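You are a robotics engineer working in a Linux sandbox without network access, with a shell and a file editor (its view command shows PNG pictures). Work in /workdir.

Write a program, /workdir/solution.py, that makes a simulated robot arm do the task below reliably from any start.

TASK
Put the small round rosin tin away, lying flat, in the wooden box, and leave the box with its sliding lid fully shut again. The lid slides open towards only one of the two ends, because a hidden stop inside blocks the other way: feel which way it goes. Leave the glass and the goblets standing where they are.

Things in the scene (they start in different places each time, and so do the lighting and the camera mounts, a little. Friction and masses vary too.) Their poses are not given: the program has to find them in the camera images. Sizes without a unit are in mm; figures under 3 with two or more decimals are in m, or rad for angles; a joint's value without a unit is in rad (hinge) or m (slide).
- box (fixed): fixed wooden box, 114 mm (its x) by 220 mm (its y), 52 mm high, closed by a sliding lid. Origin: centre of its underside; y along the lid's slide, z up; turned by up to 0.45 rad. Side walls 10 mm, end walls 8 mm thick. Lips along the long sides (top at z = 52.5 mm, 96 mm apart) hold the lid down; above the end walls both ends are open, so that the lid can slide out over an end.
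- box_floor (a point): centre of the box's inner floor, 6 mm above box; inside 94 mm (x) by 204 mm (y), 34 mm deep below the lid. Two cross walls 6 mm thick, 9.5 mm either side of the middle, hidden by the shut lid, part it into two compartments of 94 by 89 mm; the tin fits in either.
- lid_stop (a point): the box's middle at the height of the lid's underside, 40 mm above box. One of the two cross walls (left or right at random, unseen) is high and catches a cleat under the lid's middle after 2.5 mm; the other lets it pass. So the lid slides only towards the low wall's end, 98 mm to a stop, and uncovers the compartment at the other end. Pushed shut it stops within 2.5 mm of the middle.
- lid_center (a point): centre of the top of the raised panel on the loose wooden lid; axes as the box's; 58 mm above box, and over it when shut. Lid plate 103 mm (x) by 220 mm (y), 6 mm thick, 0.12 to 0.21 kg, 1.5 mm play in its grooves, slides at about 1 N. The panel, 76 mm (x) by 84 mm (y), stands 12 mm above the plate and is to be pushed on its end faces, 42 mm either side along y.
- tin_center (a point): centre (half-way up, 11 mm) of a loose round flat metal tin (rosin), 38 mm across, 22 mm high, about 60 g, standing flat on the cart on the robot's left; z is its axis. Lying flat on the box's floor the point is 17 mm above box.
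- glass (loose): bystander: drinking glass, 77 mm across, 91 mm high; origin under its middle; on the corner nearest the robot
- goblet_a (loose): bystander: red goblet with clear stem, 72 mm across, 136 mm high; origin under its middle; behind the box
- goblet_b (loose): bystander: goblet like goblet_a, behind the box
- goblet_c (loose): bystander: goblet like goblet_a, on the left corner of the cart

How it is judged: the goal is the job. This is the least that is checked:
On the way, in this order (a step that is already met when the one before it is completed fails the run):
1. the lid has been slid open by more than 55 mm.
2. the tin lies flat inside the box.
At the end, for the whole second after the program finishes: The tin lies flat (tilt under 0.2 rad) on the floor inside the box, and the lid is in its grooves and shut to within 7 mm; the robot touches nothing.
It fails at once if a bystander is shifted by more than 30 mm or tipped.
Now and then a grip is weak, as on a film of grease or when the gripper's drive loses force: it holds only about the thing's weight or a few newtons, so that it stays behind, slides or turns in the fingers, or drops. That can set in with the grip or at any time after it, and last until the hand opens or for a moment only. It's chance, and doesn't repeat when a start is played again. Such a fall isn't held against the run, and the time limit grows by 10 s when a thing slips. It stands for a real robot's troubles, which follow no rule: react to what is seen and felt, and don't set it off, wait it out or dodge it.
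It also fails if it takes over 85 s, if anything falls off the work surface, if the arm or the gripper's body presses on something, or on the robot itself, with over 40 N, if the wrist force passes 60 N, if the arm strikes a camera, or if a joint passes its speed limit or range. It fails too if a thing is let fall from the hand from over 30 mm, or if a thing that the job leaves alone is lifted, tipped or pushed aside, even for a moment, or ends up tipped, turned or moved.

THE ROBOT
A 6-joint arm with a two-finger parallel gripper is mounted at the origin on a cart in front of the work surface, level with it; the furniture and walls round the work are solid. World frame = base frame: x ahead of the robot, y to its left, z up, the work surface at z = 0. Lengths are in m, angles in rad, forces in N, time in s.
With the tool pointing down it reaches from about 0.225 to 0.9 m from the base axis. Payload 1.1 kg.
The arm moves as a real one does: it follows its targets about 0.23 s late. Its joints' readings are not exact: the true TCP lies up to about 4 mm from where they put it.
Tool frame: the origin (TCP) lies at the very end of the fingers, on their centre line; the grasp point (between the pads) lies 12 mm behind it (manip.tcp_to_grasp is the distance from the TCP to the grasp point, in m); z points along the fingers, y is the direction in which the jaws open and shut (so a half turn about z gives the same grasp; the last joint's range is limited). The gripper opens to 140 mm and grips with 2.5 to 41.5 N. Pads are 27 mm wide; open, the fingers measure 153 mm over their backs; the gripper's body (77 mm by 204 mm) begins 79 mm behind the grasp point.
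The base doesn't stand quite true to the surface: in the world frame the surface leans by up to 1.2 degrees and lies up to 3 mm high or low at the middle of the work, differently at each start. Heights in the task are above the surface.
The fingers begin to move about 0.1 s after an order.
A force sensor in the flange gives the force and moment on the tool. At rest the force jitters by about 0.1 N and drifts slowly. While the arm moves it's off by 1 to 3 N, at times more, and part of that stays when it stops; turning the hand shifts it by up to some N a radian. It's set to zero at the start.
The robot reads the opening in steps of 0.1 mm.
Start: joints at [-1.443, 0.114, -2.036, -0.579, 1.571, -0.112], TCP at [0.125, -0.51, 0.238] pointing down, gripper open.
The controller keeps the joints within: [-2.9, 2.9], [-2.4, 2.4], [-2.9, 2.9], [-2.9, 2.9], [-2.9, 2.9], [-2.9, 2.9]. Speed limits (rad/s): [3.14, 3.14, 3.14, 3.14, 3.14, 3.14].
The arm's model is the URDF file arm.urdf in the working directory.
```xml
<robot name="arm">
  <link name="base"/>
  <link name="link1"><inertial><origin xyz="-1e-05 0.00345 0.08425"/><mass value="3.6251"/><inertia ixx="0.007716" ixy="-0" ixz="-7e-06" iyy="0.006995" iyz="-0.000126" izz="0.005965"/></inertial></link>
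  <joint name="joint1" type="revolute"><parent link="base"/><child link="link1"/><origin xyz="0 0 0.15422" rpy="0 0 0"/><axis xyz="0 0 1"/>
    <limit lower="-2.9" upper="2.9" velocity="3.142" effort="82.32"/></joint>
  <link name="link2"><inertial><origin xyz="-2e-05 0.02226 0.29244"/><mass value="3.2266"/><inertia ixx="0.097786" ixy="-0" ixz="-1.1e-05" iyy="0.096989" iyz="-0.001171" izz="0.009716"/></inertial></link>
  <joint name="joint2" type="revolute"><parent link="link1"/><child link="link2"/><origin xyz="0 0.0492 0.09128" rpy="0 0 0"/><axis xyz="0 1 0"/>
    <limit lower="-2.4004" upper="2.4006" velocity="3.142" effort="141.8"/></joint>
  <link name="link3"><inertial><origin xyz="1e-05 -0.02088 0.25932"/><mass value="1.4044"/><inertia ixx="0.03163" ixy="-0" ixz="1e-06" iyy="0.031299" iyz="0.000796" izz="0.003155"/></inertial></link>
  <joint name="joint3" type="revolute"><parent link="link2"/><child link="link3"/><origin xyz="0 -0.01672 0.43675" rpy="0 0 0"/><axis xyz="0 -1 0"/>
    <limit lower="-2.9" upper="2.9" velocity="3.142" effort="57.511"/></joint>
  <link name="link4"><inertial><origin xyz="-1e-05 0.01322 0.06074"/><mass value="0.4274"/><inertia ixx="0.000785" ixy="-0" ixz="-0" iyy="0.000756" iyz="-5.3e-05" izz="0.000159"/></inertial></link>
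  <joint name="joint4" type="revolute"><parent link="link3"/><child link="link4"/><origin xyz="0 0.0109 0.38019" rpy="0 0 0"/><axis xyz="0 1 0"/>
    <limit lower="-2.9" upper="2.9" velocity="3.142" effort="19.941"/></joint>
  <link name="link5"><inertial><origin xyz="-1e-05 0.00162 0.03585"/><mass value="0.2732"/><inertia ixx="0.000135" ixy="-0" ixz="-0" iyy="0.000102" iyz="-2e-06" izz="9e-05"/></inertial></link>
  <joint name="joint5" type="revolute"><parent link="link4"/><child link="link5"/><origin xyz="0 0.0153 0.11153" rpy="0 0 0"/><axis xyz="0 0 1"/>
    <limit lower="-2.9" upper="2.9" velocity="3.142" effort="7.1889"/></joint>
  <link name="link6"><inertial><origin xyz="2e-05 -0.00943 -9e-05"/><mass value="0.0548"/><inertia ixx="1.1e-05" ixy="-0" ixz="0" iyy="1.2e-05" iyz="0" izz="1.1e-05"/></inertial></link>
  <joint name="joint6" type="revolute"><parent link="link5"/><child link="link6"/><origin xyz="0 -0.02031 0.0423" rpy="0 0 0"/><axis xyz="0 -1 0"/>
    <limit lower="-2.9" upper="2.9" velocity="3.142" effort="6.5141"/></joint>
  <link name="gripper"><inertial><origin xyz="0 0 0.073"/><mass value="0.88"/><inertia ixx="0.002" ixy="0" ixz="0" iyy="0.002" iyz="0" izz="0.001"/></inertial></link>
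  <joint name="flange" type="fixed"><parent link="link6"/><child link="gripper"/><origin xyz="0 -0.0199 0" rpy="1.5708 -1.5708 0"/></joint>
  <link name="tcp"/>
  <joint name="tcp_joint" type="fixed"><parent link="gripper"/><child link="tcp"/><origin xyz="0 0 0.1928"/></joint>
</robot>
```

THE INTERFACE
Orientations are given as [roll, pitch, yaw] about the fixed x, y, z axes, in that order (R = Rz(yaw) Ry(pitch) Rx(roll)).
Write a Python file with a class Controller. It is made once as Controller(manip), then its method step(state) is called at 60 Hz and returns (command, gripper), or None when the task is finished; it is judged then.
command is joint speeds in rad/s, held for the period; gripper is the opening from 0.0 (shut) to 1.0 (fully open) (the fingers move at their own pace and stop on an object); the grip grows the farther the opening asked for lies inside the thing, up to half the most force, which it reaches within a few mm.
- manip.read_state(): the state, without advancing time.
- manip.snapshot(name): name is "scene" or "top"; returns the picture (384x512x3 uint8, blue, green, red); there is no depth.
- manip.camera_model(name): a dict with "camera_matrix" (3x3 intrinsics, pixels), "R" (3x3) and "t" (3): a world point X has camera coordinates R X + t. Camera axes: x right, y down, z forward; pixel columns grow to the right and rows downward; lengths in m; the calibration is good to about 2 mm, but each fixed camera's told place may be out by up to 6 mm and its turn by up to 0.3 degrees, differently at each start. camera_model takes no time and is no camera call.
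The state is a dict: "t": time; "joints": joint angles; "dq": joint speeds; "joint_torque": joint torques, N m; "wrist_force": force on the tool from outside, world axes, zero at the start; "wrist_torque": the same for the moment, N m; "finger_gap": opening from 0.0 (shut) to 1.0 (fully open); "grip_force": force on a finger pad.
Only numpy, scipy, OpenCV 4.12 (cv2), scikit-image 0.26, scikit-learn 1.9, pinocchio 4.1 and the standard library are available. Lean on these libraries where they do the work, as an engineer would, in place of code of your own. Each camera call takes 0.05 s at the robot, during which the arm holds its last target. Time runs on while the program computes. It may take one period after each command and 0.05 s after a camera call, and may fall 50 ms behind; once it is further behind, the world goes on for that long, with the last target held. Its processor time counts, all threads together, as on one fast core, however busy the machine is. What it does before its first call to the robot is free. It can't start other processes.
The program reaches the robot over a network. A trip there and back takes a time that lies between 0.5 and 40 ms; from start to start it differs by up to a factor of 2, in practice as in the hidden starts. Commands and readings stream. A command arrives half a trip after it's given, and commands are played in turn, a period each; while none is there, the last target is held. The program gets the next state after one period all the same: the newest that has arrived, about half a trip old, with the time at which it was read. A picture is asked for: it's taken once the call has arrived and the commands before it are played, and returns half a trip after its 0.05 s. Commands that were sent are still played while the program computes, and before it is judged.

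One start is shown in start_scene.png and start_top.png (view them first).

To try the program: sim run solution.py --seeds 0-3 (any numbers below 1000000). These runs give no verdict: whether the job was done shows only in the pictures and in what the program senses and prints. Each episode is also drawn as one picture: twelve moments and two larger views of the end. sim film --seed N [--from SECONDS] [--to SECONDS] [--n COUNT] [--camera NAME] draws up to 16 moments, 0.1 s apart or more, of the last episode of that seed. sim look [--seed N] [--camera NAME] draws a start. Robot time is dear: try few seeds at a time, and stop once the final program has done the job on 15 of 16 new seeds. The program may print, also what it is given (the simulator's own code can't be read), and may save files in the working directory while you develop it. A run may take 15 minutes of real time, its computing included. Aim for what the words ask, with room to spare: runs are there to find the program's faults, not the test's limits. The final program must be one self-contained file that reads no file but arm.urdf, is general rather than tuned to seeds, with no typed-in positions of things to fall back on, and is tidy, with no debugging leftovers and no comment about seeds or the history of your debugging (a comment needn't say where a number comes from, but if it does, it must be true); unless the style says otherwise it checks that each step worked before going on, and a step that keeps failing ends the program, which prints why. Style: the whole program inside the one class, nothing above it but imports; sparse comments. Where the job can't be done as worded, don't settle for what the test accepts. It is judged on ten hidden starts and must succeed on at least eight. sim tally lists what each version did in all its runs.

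View /workdir/start_scene.png

View /workdir/start_top.png

```bash
cd /workdir; ls -la; cat arm.urdf; sim --help; sim run --help; sim look --help; sim film --help; nproc; python3 -V
```

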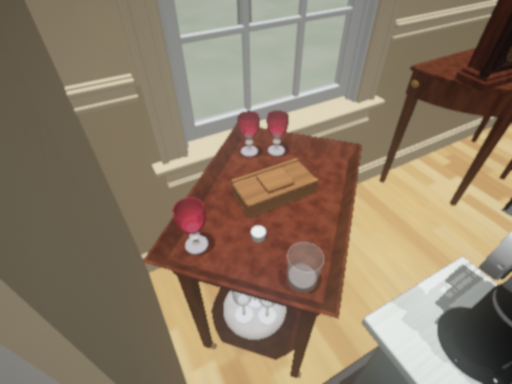

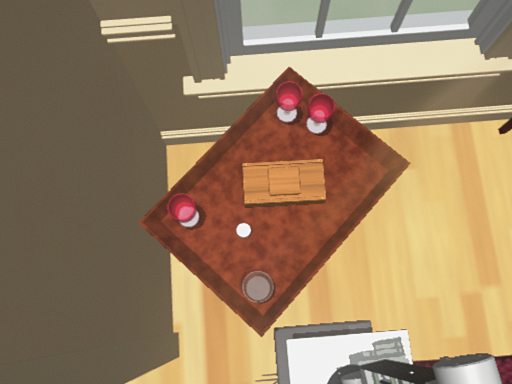

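```text
total 468
drwxr-xr-x  3 agent agent   4096 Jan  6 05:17 .
drwxr-xr-x 23 root  root    4096 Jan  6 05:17 ..
-rw-r--r--  1 agent agent   3032 Jan  1  1970 arm.urdf
drwxr-xr-x  2 agent agent   4096 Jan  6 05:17 pics
-rw-r--r--  1 agent agent 195320 Jan  1  1970 start_scene.png
-rw-r--r--  1 agent agent 266156 Jan  1  1970 start_top.png
<robot name="arm">
  <link name="base"/>
  <link name="link1"><inertial><origin xyz="-1e-05 0.00345 0.08425"/><mass value="3.6251"/><inertia ixx="0.007716" ixy="-0" ixz="-7e-06" iyy="0.006995" iyz="-0.000126" izz="0.005965"/></inertial></link>
  <joint name="joint1" type="revolute"><parent link="base"/><child link="link1"/><origin xyz="0 0 0.15422" rpy="0 0 0"/><axis xyz="0 0 1"/>
    <limit lower="-2.9" upper="2.9" velocity="3.142" effort="82.32"/></joint>
  <link name="link2"><inertial><origin xyz="-2e-05 0.02226 0.29244"/><mass value="3.2266"/><inertia ixx="0.097786" ixy="-0" ixz="-1.1e-05" iyy="0.096989" iyz="-0.001171" izz="0.009716"/></inertial></link>
  <joint name="joint2" type="revolute"><parent link="link1"/><child link="link2"/><origin xyz="0 0.0492 0.09128" rpy="0 0 0"/><axis xyz="0 1 0"/>
    <limit lower="-2.4004" upper="2.4006" velocity="3.142" effort="141.8"/></joint>
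  <link name="link3"><inertial><origin xyz="1e-05 -0.02088 0.25932"/><mass value="1.4044"/><inertia ixx="0.03163" ixy="-0" ixz="1e-06" iyy="0.031299" iyz="0.000796" izz="0.003155"/></inertial></link>
  <joint name="joint3" type="revolute"><parent link="link2"/><child link="link3"/><origin xyz="0 -0.01672 0.43675" rpy="0 0 0"/><axis xyz="0 -1 0"/>
    <limit lower="-2.9" upper="2.9" velocity="3.142" effort="57.511"/></joint>
  <link name="link4"><inertial><origin xyz="-1e-05 0.01322 0.06074"/><mass value="0.4274"/><inertia ixx="0.000785" ixy="-0" ixz="-0" iyy="0.000756" iyz="-5.3e-05" izz="0.000159"/></inertial></link>
  <joint name="joint4" type="revolute"><parent link="link3"/><child link="link4"/><origin xyz="0 0.0109 0.38019" rpy="0 0 0"/><axis xyz="0 1 0"/>
    <limit lower="-2.9" upper="2.9" velocity="3.142" effort="19.941"/></joint>
  <link name="link5"><inertial><origin xyz="-1e-05 0.00162 0.03585"/><mass value="0.2732"/><inertia ixx="0.000135" ixy="-0" ixz="-0" iyy="0.000102" iyz="-2e-06" izz="9e-05"/></inertial></link>
  <joint name="joint5" type="revolute"><parent link="link4"/><child link="link5"/><origin xyz="0 0.0153 0.11153" rpy="0 0 0"/><axis xyz="0 0 1"/>
    <limit lower="-2.9" upper="2.9" velocity="3.142" effort="7.1889"/></joint>
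  <link name="link6"><inertial><origin xyz="2e-05 -0.00943 -9e-05"/><mass value="0.0548"/><inertia ixx="1.1e-05" ixy="-0" ixz="0" iyy="1.2e-05" iyz="0" izz="1.1e-05"/></inertial></link>
  <joint name="joint6" type="revolute"><parent link="link5"/><child link="link6"/><origin xyz="0 -0.02031 0.0423" rpy="0 0 0"/><axis xyz="0 -1 0"/>
    <limit lower="-2.9" upper="2.9" velocity="3.142" effort="6.5141"/></joint>
  <link name="gripper"><inertial><origin xyz="0 0 0.073"/><mass value="0.88"/><inertia ixx="0.002" ixy="0" ixz="0" iyy="0.002" iyz="0" izz="0.001"/></inertial></link>
  <joint name="flange" type="fixed"><parent link="link6"/><child link="gripper"/><origin xyz="0 -0.0199 0" rpy="1.5708 -1.5708 0"/></joint>
  <link name="tcp"/>
  <joint name="tcp_joint" type="fixed"><parent link="gripper"/><child link="tcp"/><origin xyz="0 0 0.1928"/></joint>
</robot>usage: sim [-h] {run,look,film,tally} ...

positional arguments:
  {run,look,film,tally}

options:
  -h, --help            show this help message and exit
usage: sim run [-h] [--seeds SEEDS] [--film] program

positional arguments:
  program

options:
  -h, --help     show this help message and exit
  --seeds SEEDS
  --film
usage: sim look [-h] [--seed SEED] [--camera CAMERA]

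options:
  -h, --help       show this help message and exit
  --seed SEED
  --camera CAMERA
usage: sim film [-h] [--seed SEED] [--from START] [--to STOP] [--n N]
                [--camera CAMERA]

options:
  -h, --help       show this help message and exit
  --seed SEED
  --from START
  --to STOP
  --n N
  --camera CAMERA
4
Python 3.13.15
```

```bash
cd /workdir; mkdir -p data; cat > grab.py <<'E'
import numpy as np, pickle, time, os, glob
class Controller:
    def __init__(s, m):
        s.m=m
        print([a for a in dir(m) if not a.startswith('_')], m.tcp_to_grasp)
    def step(s, st):
        d={n:dict(img=s.m.snapshot(n),img2=s.m.snapshot(n),cam=s.m.camera_model(n)) for n in('scene','top')}
        d['st']=st
        k=len(glob.glob('data/g*.pkl'))
        pickle.dump(d,open('data/g%03d.pkl'%k,'wb'))
        print(k,st,d['top']['cam'],d['scene']['cam'])
        return None
E
time sim run grab.py --seeds 0-1; ls data pics; sim look --seed 2; sim tally
```

```text
seed 0: ran (1.51 s)
  peaks (forces smoothed over 0.04 s; joint_speed as a share of its limit): {'wrist_N': 0.03, 'joint_speed': 0.0}
  printed:
    ['IKError', 'camera_model', 'read_state', 'snapshot', 'tcp_to_grasp'] 0.0115
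    1 {'t': 0.0, 'joints': array([-1.44299849,  0.11446731, -2.03699022, -0.57775987,  1.57079976,
           -0.11200317]), 'dq': array([ 0.00090529, -0.00076726, -0.0019478 , -0.00138598, -0.00203995,
           -0.00048635]), 'joint_torque': array([-3.60359521e-02, -1.25970408e+01,  1.03074617e+01, -2.16414736e+00,
           -2.39132241e-03,  5.51271570e-03]), 'wrist_force': array([0., 0., 0.]), 'wrist_torque': array([-2.85252440e-05, -4.01359296e-04,  2.42786412e-04]), 'grip_force': 0.0, 'finger_gap': 0.9999212260097394} {'camera_matrix': array([[503.35223973,   0.        , 257.06184695],
           [  0.        , 503.35223973, 190.70433947],
           [  0.        ,   0.        ,   1.        ]]), 'R': array([[ 0.00890454, -0.99991244, -0.00978904],
           [-0.96879292, -0.00620153, -0.2477939 ],
           [ 0.24771149,  0.01169004, -0.96876331]]), 't': array([0.21850134, 0.54399626, 1.24371652])} {'camera_matrix': array([[313.05316212,   0.        , 258.52038145],
           [  0.        , 313.05316212, 195.74505376],
           [  0.        ,   0.        ,   1.        ]]), 'R': array([[-0.52355503, -0.85144726, -0.03045802],
           [-0.58097943,  0.3829361 , -0.71820808],
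           [ 0.62317978, -0.35832597, -0.69516146]]), 't': array([0.43233052, 0.27033411, 0.62584449])}
seed 1: ran (1.51 s)
  peaks (forces smoothed over 0.04 s; joint_speed as a share of its limit): {'wrist_N': 0.03, 'joint_speed': 0.0}
  printed:
    ['IKError', 'camera_model', 'read_state', 'snapshot', 'tcp_to_grasp'] 0.0115
    0 {'t': 0.0, 'joints': array([-1.44301259,  0.11381789, -2.03698495, -0.57776268,  1.5707881 ,
           -0.11199918]), 'dq': array([-0.00023074,  0.00056372, -0.00194162, -0.00011709,  0.0020676 ,
            0.00223224]), 'joint_torque': array([ 2.27150768e-01, -1.46882556e+01,  1.02543942e+01, -2.15461715e+00,
            2.89535624e-02,  1.30608266e-02]), 'wrist_force': array([0., 0., 0.]), 'wrist_torque': array([0.00465198, 0.00310114, 0.00175292]), 'grip_force': 0.0, 'finger_gap': 0.9999212260097394} {'camera_matrix': array([[503.35223973,   0.        , 257.06184695],
           [  0.        , 503.35223973, 190.70433947],
           [  0.        ,   0.        ,   1.        ]]), 'R': array([[-0.05050021, -0.99870687, -0.0058588 ],
           [-0.9767796 ,  0.05061272, -0.20818253],
           [ 0.20820986, -0.00479051, -0.97807244]]), 't': array([0.23263898, 0.50095759, 1.26137599])} {'camera_matrix': array([[313.05316212,   0.        , 258.52038145],
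           [  0.        , 313.05316212, 195.74505376],
           [  0.        ,   0.        ,   1.        ]]), 'R': array([[-0.47677847, -0.87901412,  0.00405701],
           [-0.61332686,  0.32935601, -0.71788215],
           [ 0.62969235, -0.34475903, -0.69615283]]), 't': array([0.45965435, 0.3071796 , 0.61547856])}
2 run
data:
g000.pkl
g001.pkl

pics:
picture: /workdir/pics/look_1.png
version 1, grab.py: 2 runs, on seeds 0-1; peak wrist force 0 N, highest fall 0 mm, largest shift of a thing to be left alone 0 mm
The program as it stands hasn't run.

real	0m4.304s
user	0m0.028s
sys	0m0.000s
```

```bash
cd /workdir; sed -i "s/k=len.*/k=int(d['top']['cam']['t'][0]*1e6)/; s/g%03d/h%d/; s/print(k,st.*/print(k)/; /print(\[a/d" grab.py; rm data/*; sim run grab.py --seeds 0-15 | grep -v -e peaks -e printed | paste - - | tee data/idx.txt
cat > mont.py <<'E'
import pickle,cv2,numpy as np,re
D={}
for l in open('data/idx.txt'):
    m=re.match(r'seed (\d+):.*\s(\d+)$',l.strip())
    if m: D[int(m[1])]=pickle.load(open('data/h%s.pkl'%m[2],'rb'))
pickle.dump(D,open('data/all.pkl','wb'))
for n,c in(('top',(120,40,440,360)),('scene',(110,70,430,340))):
    ims=[D[k][n]['img'][c[1]:c[3],c[0]:c[2]] for k in sorted(D)[:16]]
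    cv2.imwrite('pics/m_%s.png'%n,np.vstack([np.hstack(ims[i:i+4]) for i in range(0,16,4)]))
print(np.std(D[0]['top']['img'].astype(float)-D[0]['top']['img2']))
E
python3 mont.py
```

View /workdir/pics/m_top.png

View /workdir/pics/m_scene.png

View /workdir/pics/look_1.png

```text
seed 0: ran (1.51 s)	    218501
seed 1: ran (1.51 s)	    232638
seed 2: ran (1.51 s)	    218558
seed 3: ran (1.51 s)	    196729
seed 4: ran (1.51 s)	    230830
seed 5: ran (1.51 s)	    219802
seed 6: ran (1.51 s)	    167245
seed 7: ran (1.51 s)	    254018
seed 8: ran (1.51 s)	    240122
seed 9: ran (1.51 s)	    184745
seed 10: ran (1.51 s)	    240030
seed 11: ran (1.51 s)	    199257
seed 12: ran (1.51 s)	    190754
seed 13: ran (1.51 s)	    188164
seed 14: ran (1.51 s)	    211826
seed 15: ran (1.51 s)	    188106
16 run	
1.73982254972358
```

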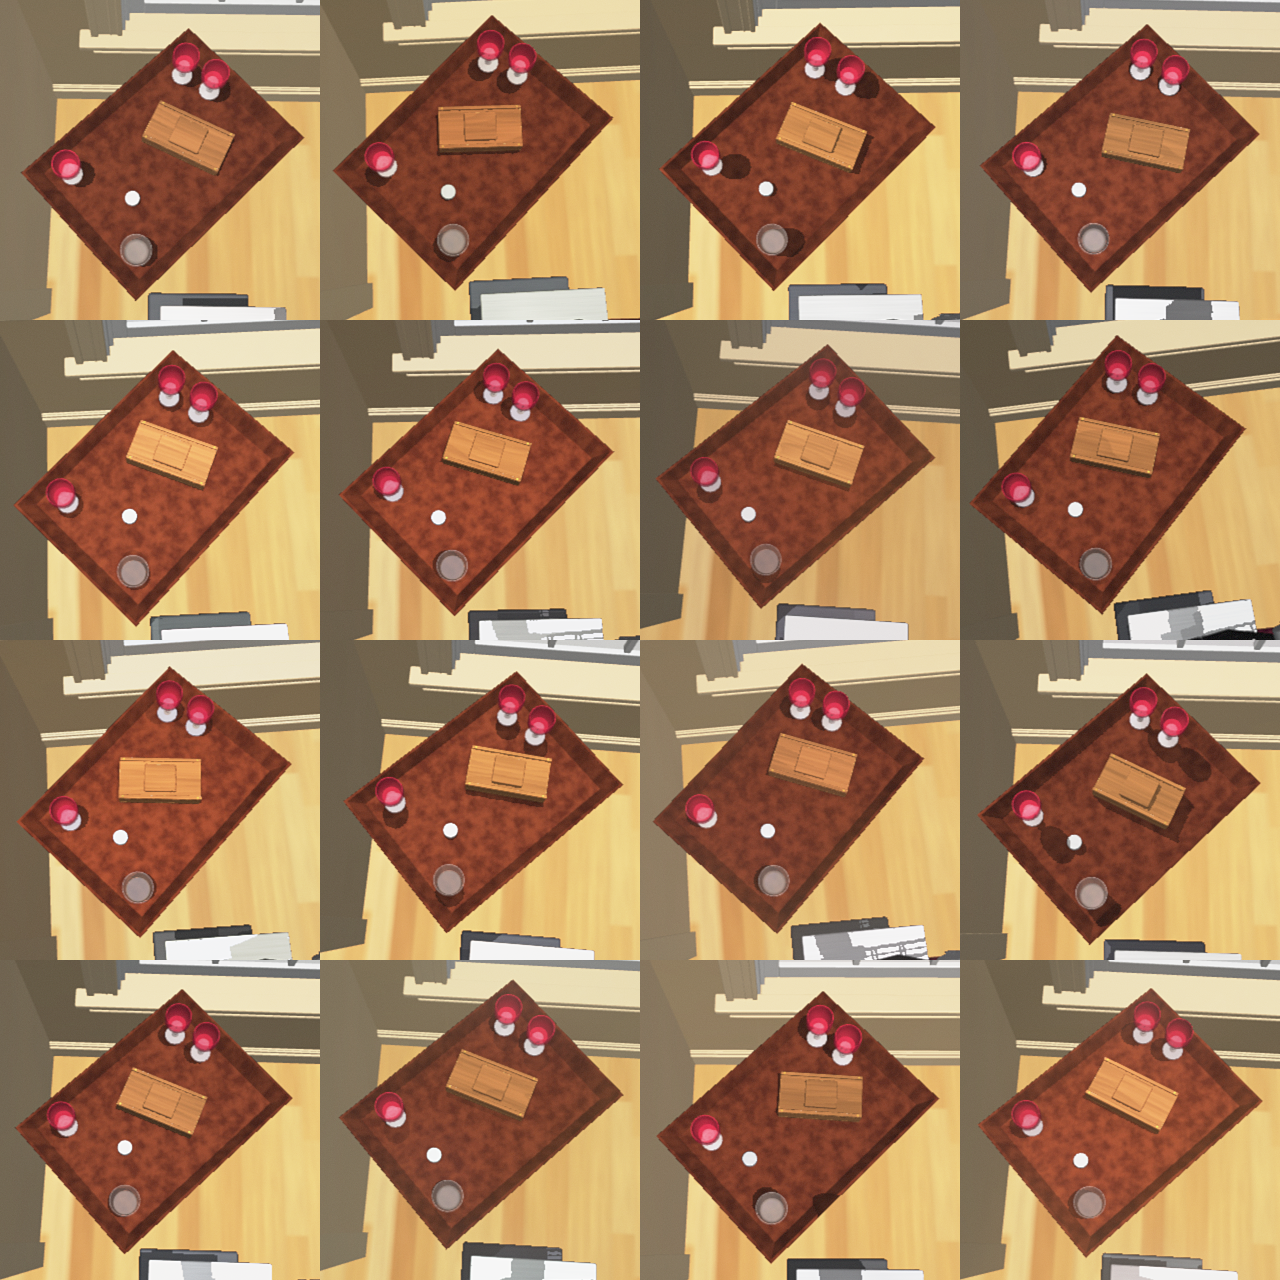

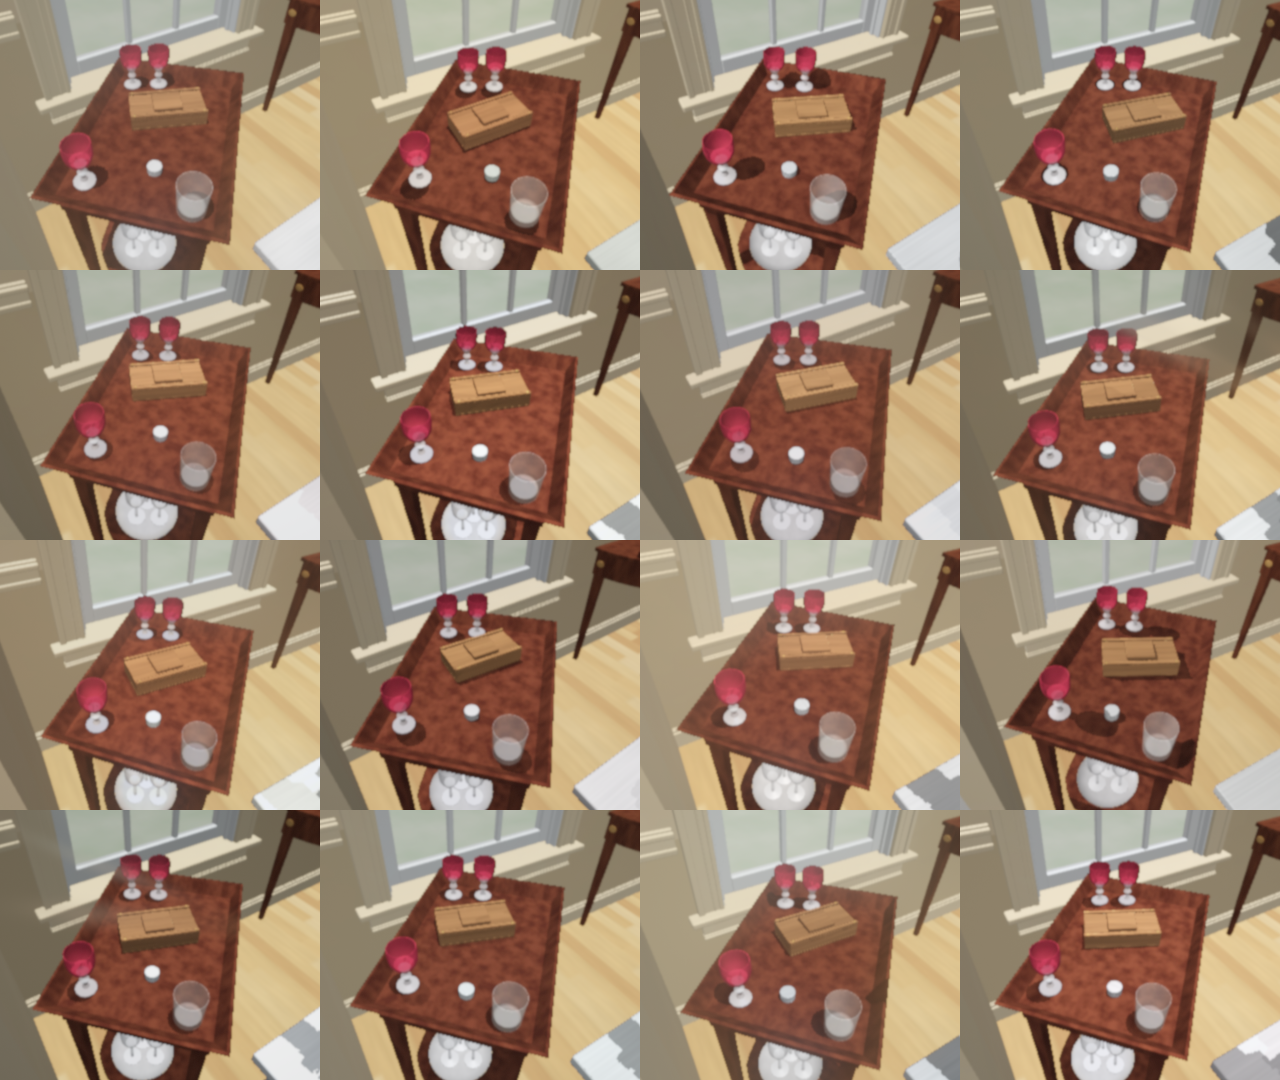

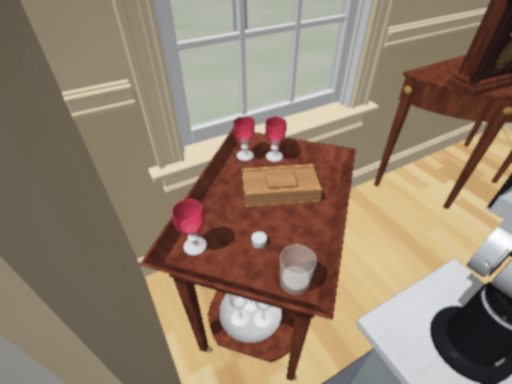

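```bash
cd /workdir; cat > rect.py <<'E'
import pickle,cv2,numpy as np
D=pickle.load(open('data/all.pkl','rb'))
def rect(img,cam,z,x0=0.1,x1=0.95,y0=-0.25,y1=0.6,res=0.001):
    K,R,t=cam['camera_matrix'],cam['R'],cam['t']
    A=np.array([[0,-res,x1],[-res,0,y1],[0,0,1]])
    H=K@np.c_[R[:,0],R[:,1],R[:,2]*z+t]@A
    return cv2.warpPerspective(img,H,(int((y1-y0)/res),int((x1-x0)/res)),flags=cv2.INTER_CUBIC|cv2.WARP_INVERSE_MAP)
if __name__=='__main__':
    for k in range(4):
        for n in('top','scene'):
            c=D[k][n]['cam'];print(n,-c['R'].T@c['t'])
    o=[]
    for k in(9,11):
        r=[]
        for n in('top','scene'):
            im=rect(D[k][n]['img'],D[k][n]['cam'],0.046)
            for v in np.arange(-.2,1,.1):
                cv2.line(im,(0,int((.95-v)*1000)),(12,int((.95-v)*1000)),(255,0,0));cv2.putText(im,'%.1f'%v,(14,int((.95-v)*1000)),0,.4,(255,0,0))
                cv2.line(im,(int((.6-v)*1000),0),(int((.6-v)*1000),12),(255,0,0));cv2.putText(im,'%.1f'%v,(int((.6-v)*1000),24),0,.4,(255,0,0))
            r.append(im)
        o.append(np.hstack(r))
    cv2.imwrite('pics/r.png',np.vstack(o))
E
python3 rect.py
```

View /workdir/pics/r.png

```text
top [0.2169912  0.20731672 1.34180481]
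scene [-0.00660626  0.48884228  0.64238705]
top [0.23844255 0.21302595 1.3393707 ]
scene [0.01999266 0.51506301 0.64712107]
top [0.19778075 0.1851329  1.36138311]
scene [-0.01376631  0.48671736  0.64636619]
top [0.19094679 0.19581586 1.34932627]
scene [-0.01470436  0.50364819  0.63782597]
```

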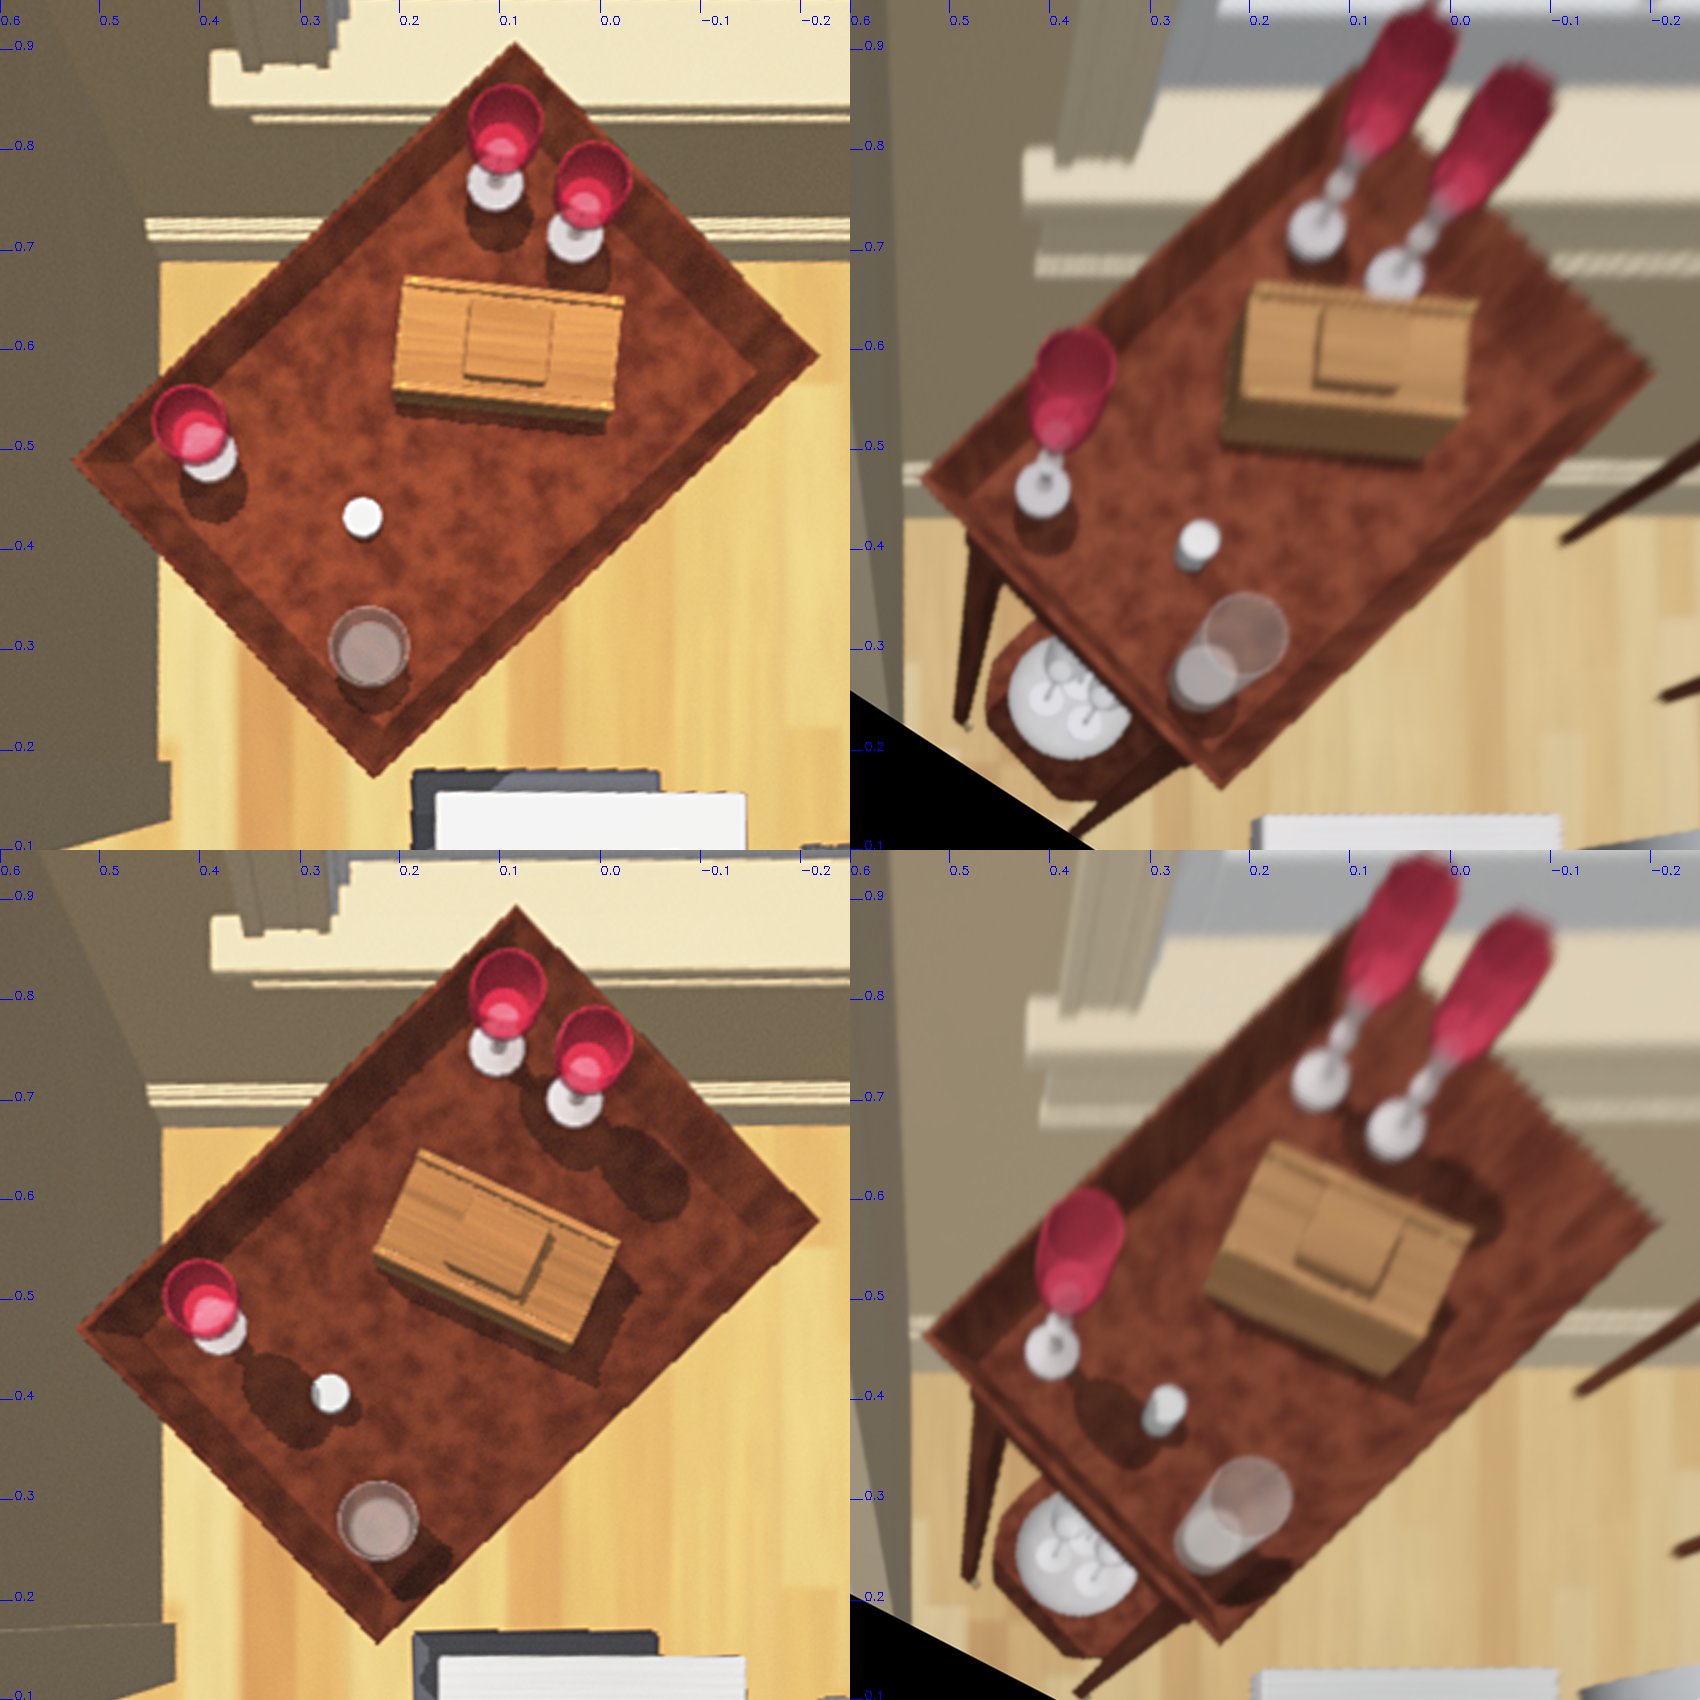

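```bash
cd /workdir; cat > col.py <<'E'
from rect import *
rows=[]
for k in (1,6,11,13):
  for n in('top','scene'):
    im=rect(D[k][n]['img'],D[k][n]['cam'],0.046,res=0.002)
    f=im.astype(np.float32)+1
    hsv=cv2.cvtColor(im.astype(np.float32)/255,cv2.COLOR_BGR2HSV)
    h=(hsv[...,0]+40)%360
    cm=lambda a:cv2.applyColorMap(np.clip(a*255,0,255).astype(np.uint8),cv2.COLORMAP_TURBO)
    rows.append(np.hstack([im,cm(h/100),cm(hsv[...,1]),cm(f[...,0]/255)]))
cv2.imwrite('pics/r.png',np.vstack(rows[2:6]))
for k in D:
  for n in('top','scene'):
    im=rect(D[k][n]['img'],D[k][n]['cam'],0.046)
    hsv=cv2.cvtColor(im.astype(np.float32)/255,cv2.COLOR_BGR2HSV)
    p=lambda x,y,r:np.percentile(hsv[int((.95-x)*1000)-r:int((.95-x)*1000)+r,int((.6-y)*1000)-r:int((.6-y)*1000)+r].reshape(-1,3),[5,95],axis=0).T.round(2).ravel()
    print(k,n,'box',p(.585,.1,20),'table',p(.41,.12,30))
E
python3 col.py
```

View /workdir/pics/r.png

```text
0 top box [25.5  27.36  0.57  0.59  0.77  0.86] table [11.43 15.56  0.62  0.66  0.41  0.53]
0 scene box [27.9  29.32  0.45  0.46  0.69  0.78] table [13.43 15.79  0.57  0.58  0.45  0.53]
1 top box [24.37 25.93  0.61  0.63  0.7   0.83] table [11.81 15.82  0.64  0.69  0.41  0.51]
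1 scene box [27.16 28.16  0.5   0.51  0.73  0.78] table [13.42 15.37  0.61  0.63  0.47  0.55]
2 top box [27.41 29.08  0.59  0.61  0.76  0.86] table [11.54 15.51  0.63  0.68  0.42  0.53]
2 scene box [29.66 30.99  0.47  0.49  0.72  0.76] table [12.   14.81  0.6   0.62  0.42  0.52]
3 top box [26.29 28.07  0.56  0.58  0.66  0.78] table [11.05 14.84  0.63  0.67  0.44  0.57]
3 scene box [29.62 30.71  0.46  0.47  0.66  0.72] table [12.68 15.    0.59  0.6   0.46  0.55]
4 top box [28.87 32.73  0.54  0.57  0.9   0.95] table [12.   15.01  0.66  0.69  0.51  0.65]
4 scene box [26.75 29.37  0.46  0.51  0.56  0.82] table [13.5  15.68  0.6   0.62  0.5   0.57]
5 top box [26.62 29.79  0.6   0.62  0.81  0.91] table [11.63 15.    0.67  0.7   0.5   0.64]
5 scene box [30.   30.89  0.47  0.49  0.8   0.85] table [12.71 15.    0.61  0.62  0.54  0.62]
6 top box [27.1  28.82  0.57  0.59  0.79  0.87] table [12.15 15.51  0.64  0.68  0.44  0.56]
6 scene box [28.5  30.67  0.45  0.48  0.64  0.77] table [13.08 15.53  0.6   0.62  0.47  0.55]
7 top box [25.98 27.4   0.59  0.61  0.64  0.84] table [11.51 15.32  0.65  0.69  0.42  0.55]
7 scene box [29.33 30.65  0.46  0.48  0.73  0.8 ] table [13.15 15.19  0.6   0.62  0.47  0.57]
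8 top box [25.92 29.79  0.6   0.63  0.79  0.93] table [11.74 14.86  0.67  0.71  0.51  0.66]
8 scene box [28.16 29.4   0.48  0.49  0.76  0.8 ] table [13.33 15.65  0.61  0.62  0.52  0.6 ]
9 top box [27.   29.56  0.59  0.62  0.43  0.89] table [11.86 15.16  0.66  0.69  0.47  0.61]
9 scene box [28.38 30.34  0.49  0.53  0.52  0.75] table [12.47 14.29  0.61  0.63  0.45  0.54]
10 top box [24.31 26.11  0.58  0.6   0.61  0.87] table [11.71 15.19  0.62  0.66  0.42  0.53]
10 scene box [26.05 28.72  0.46  0.49  0.62  0.8 ] table [13.33 15.71  0.58  0.59  0.49  0.56]
11 top box [26.72 28.29  0.58  0.6   0.59  0.83] table [11.51 15.    0.63  0.67  0.41  0.51]
11 scene box [28.97 30.34  0.48  0.5   0.66  0.72] table [12.   15.    0.6   0.62  0.3   0.48]
12 top box [25.93 27.66  0.58  0.6   0.69  0.86] table [12.   15.16  0.65  0.69  0.46  0.59]
12 scene box [27.86 28.94  0.46  0.47  0.69  0.73] table [12.97 15.    0.61  0.63  0.46  0.54]
13 top box [26.4  27.88  0.58  0.6   0.67  0.84] table [12.54 15.82  0.62  0.66  0.43  0.54]
13 scene box [28.63 30.    0.47  0.49  0.68  0.76] table [12.97 14.81  0.6   0.62  0.45  0.53]
14 top box [25.63 27.52  0.58  0.6   0.68  0.76] table [11.64 15.    0.64  0.68  0.42  0.54]
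14 scene box [27.5  29.27  0.46  0.48  0.56  0.69] table [13.91 16.3   0.57  0.58  0.46  0.54]
15 top box [26.31 30.22  0.57  0.6   0.85  0.93] table [12.81 15.65  0.65  0.69  0.53  0.65]
15 scene box [28.75 30.31  0.44  0.45  0.83  0.85] table [12.44 15.    0.6   0.62  0.51  0.62]
```

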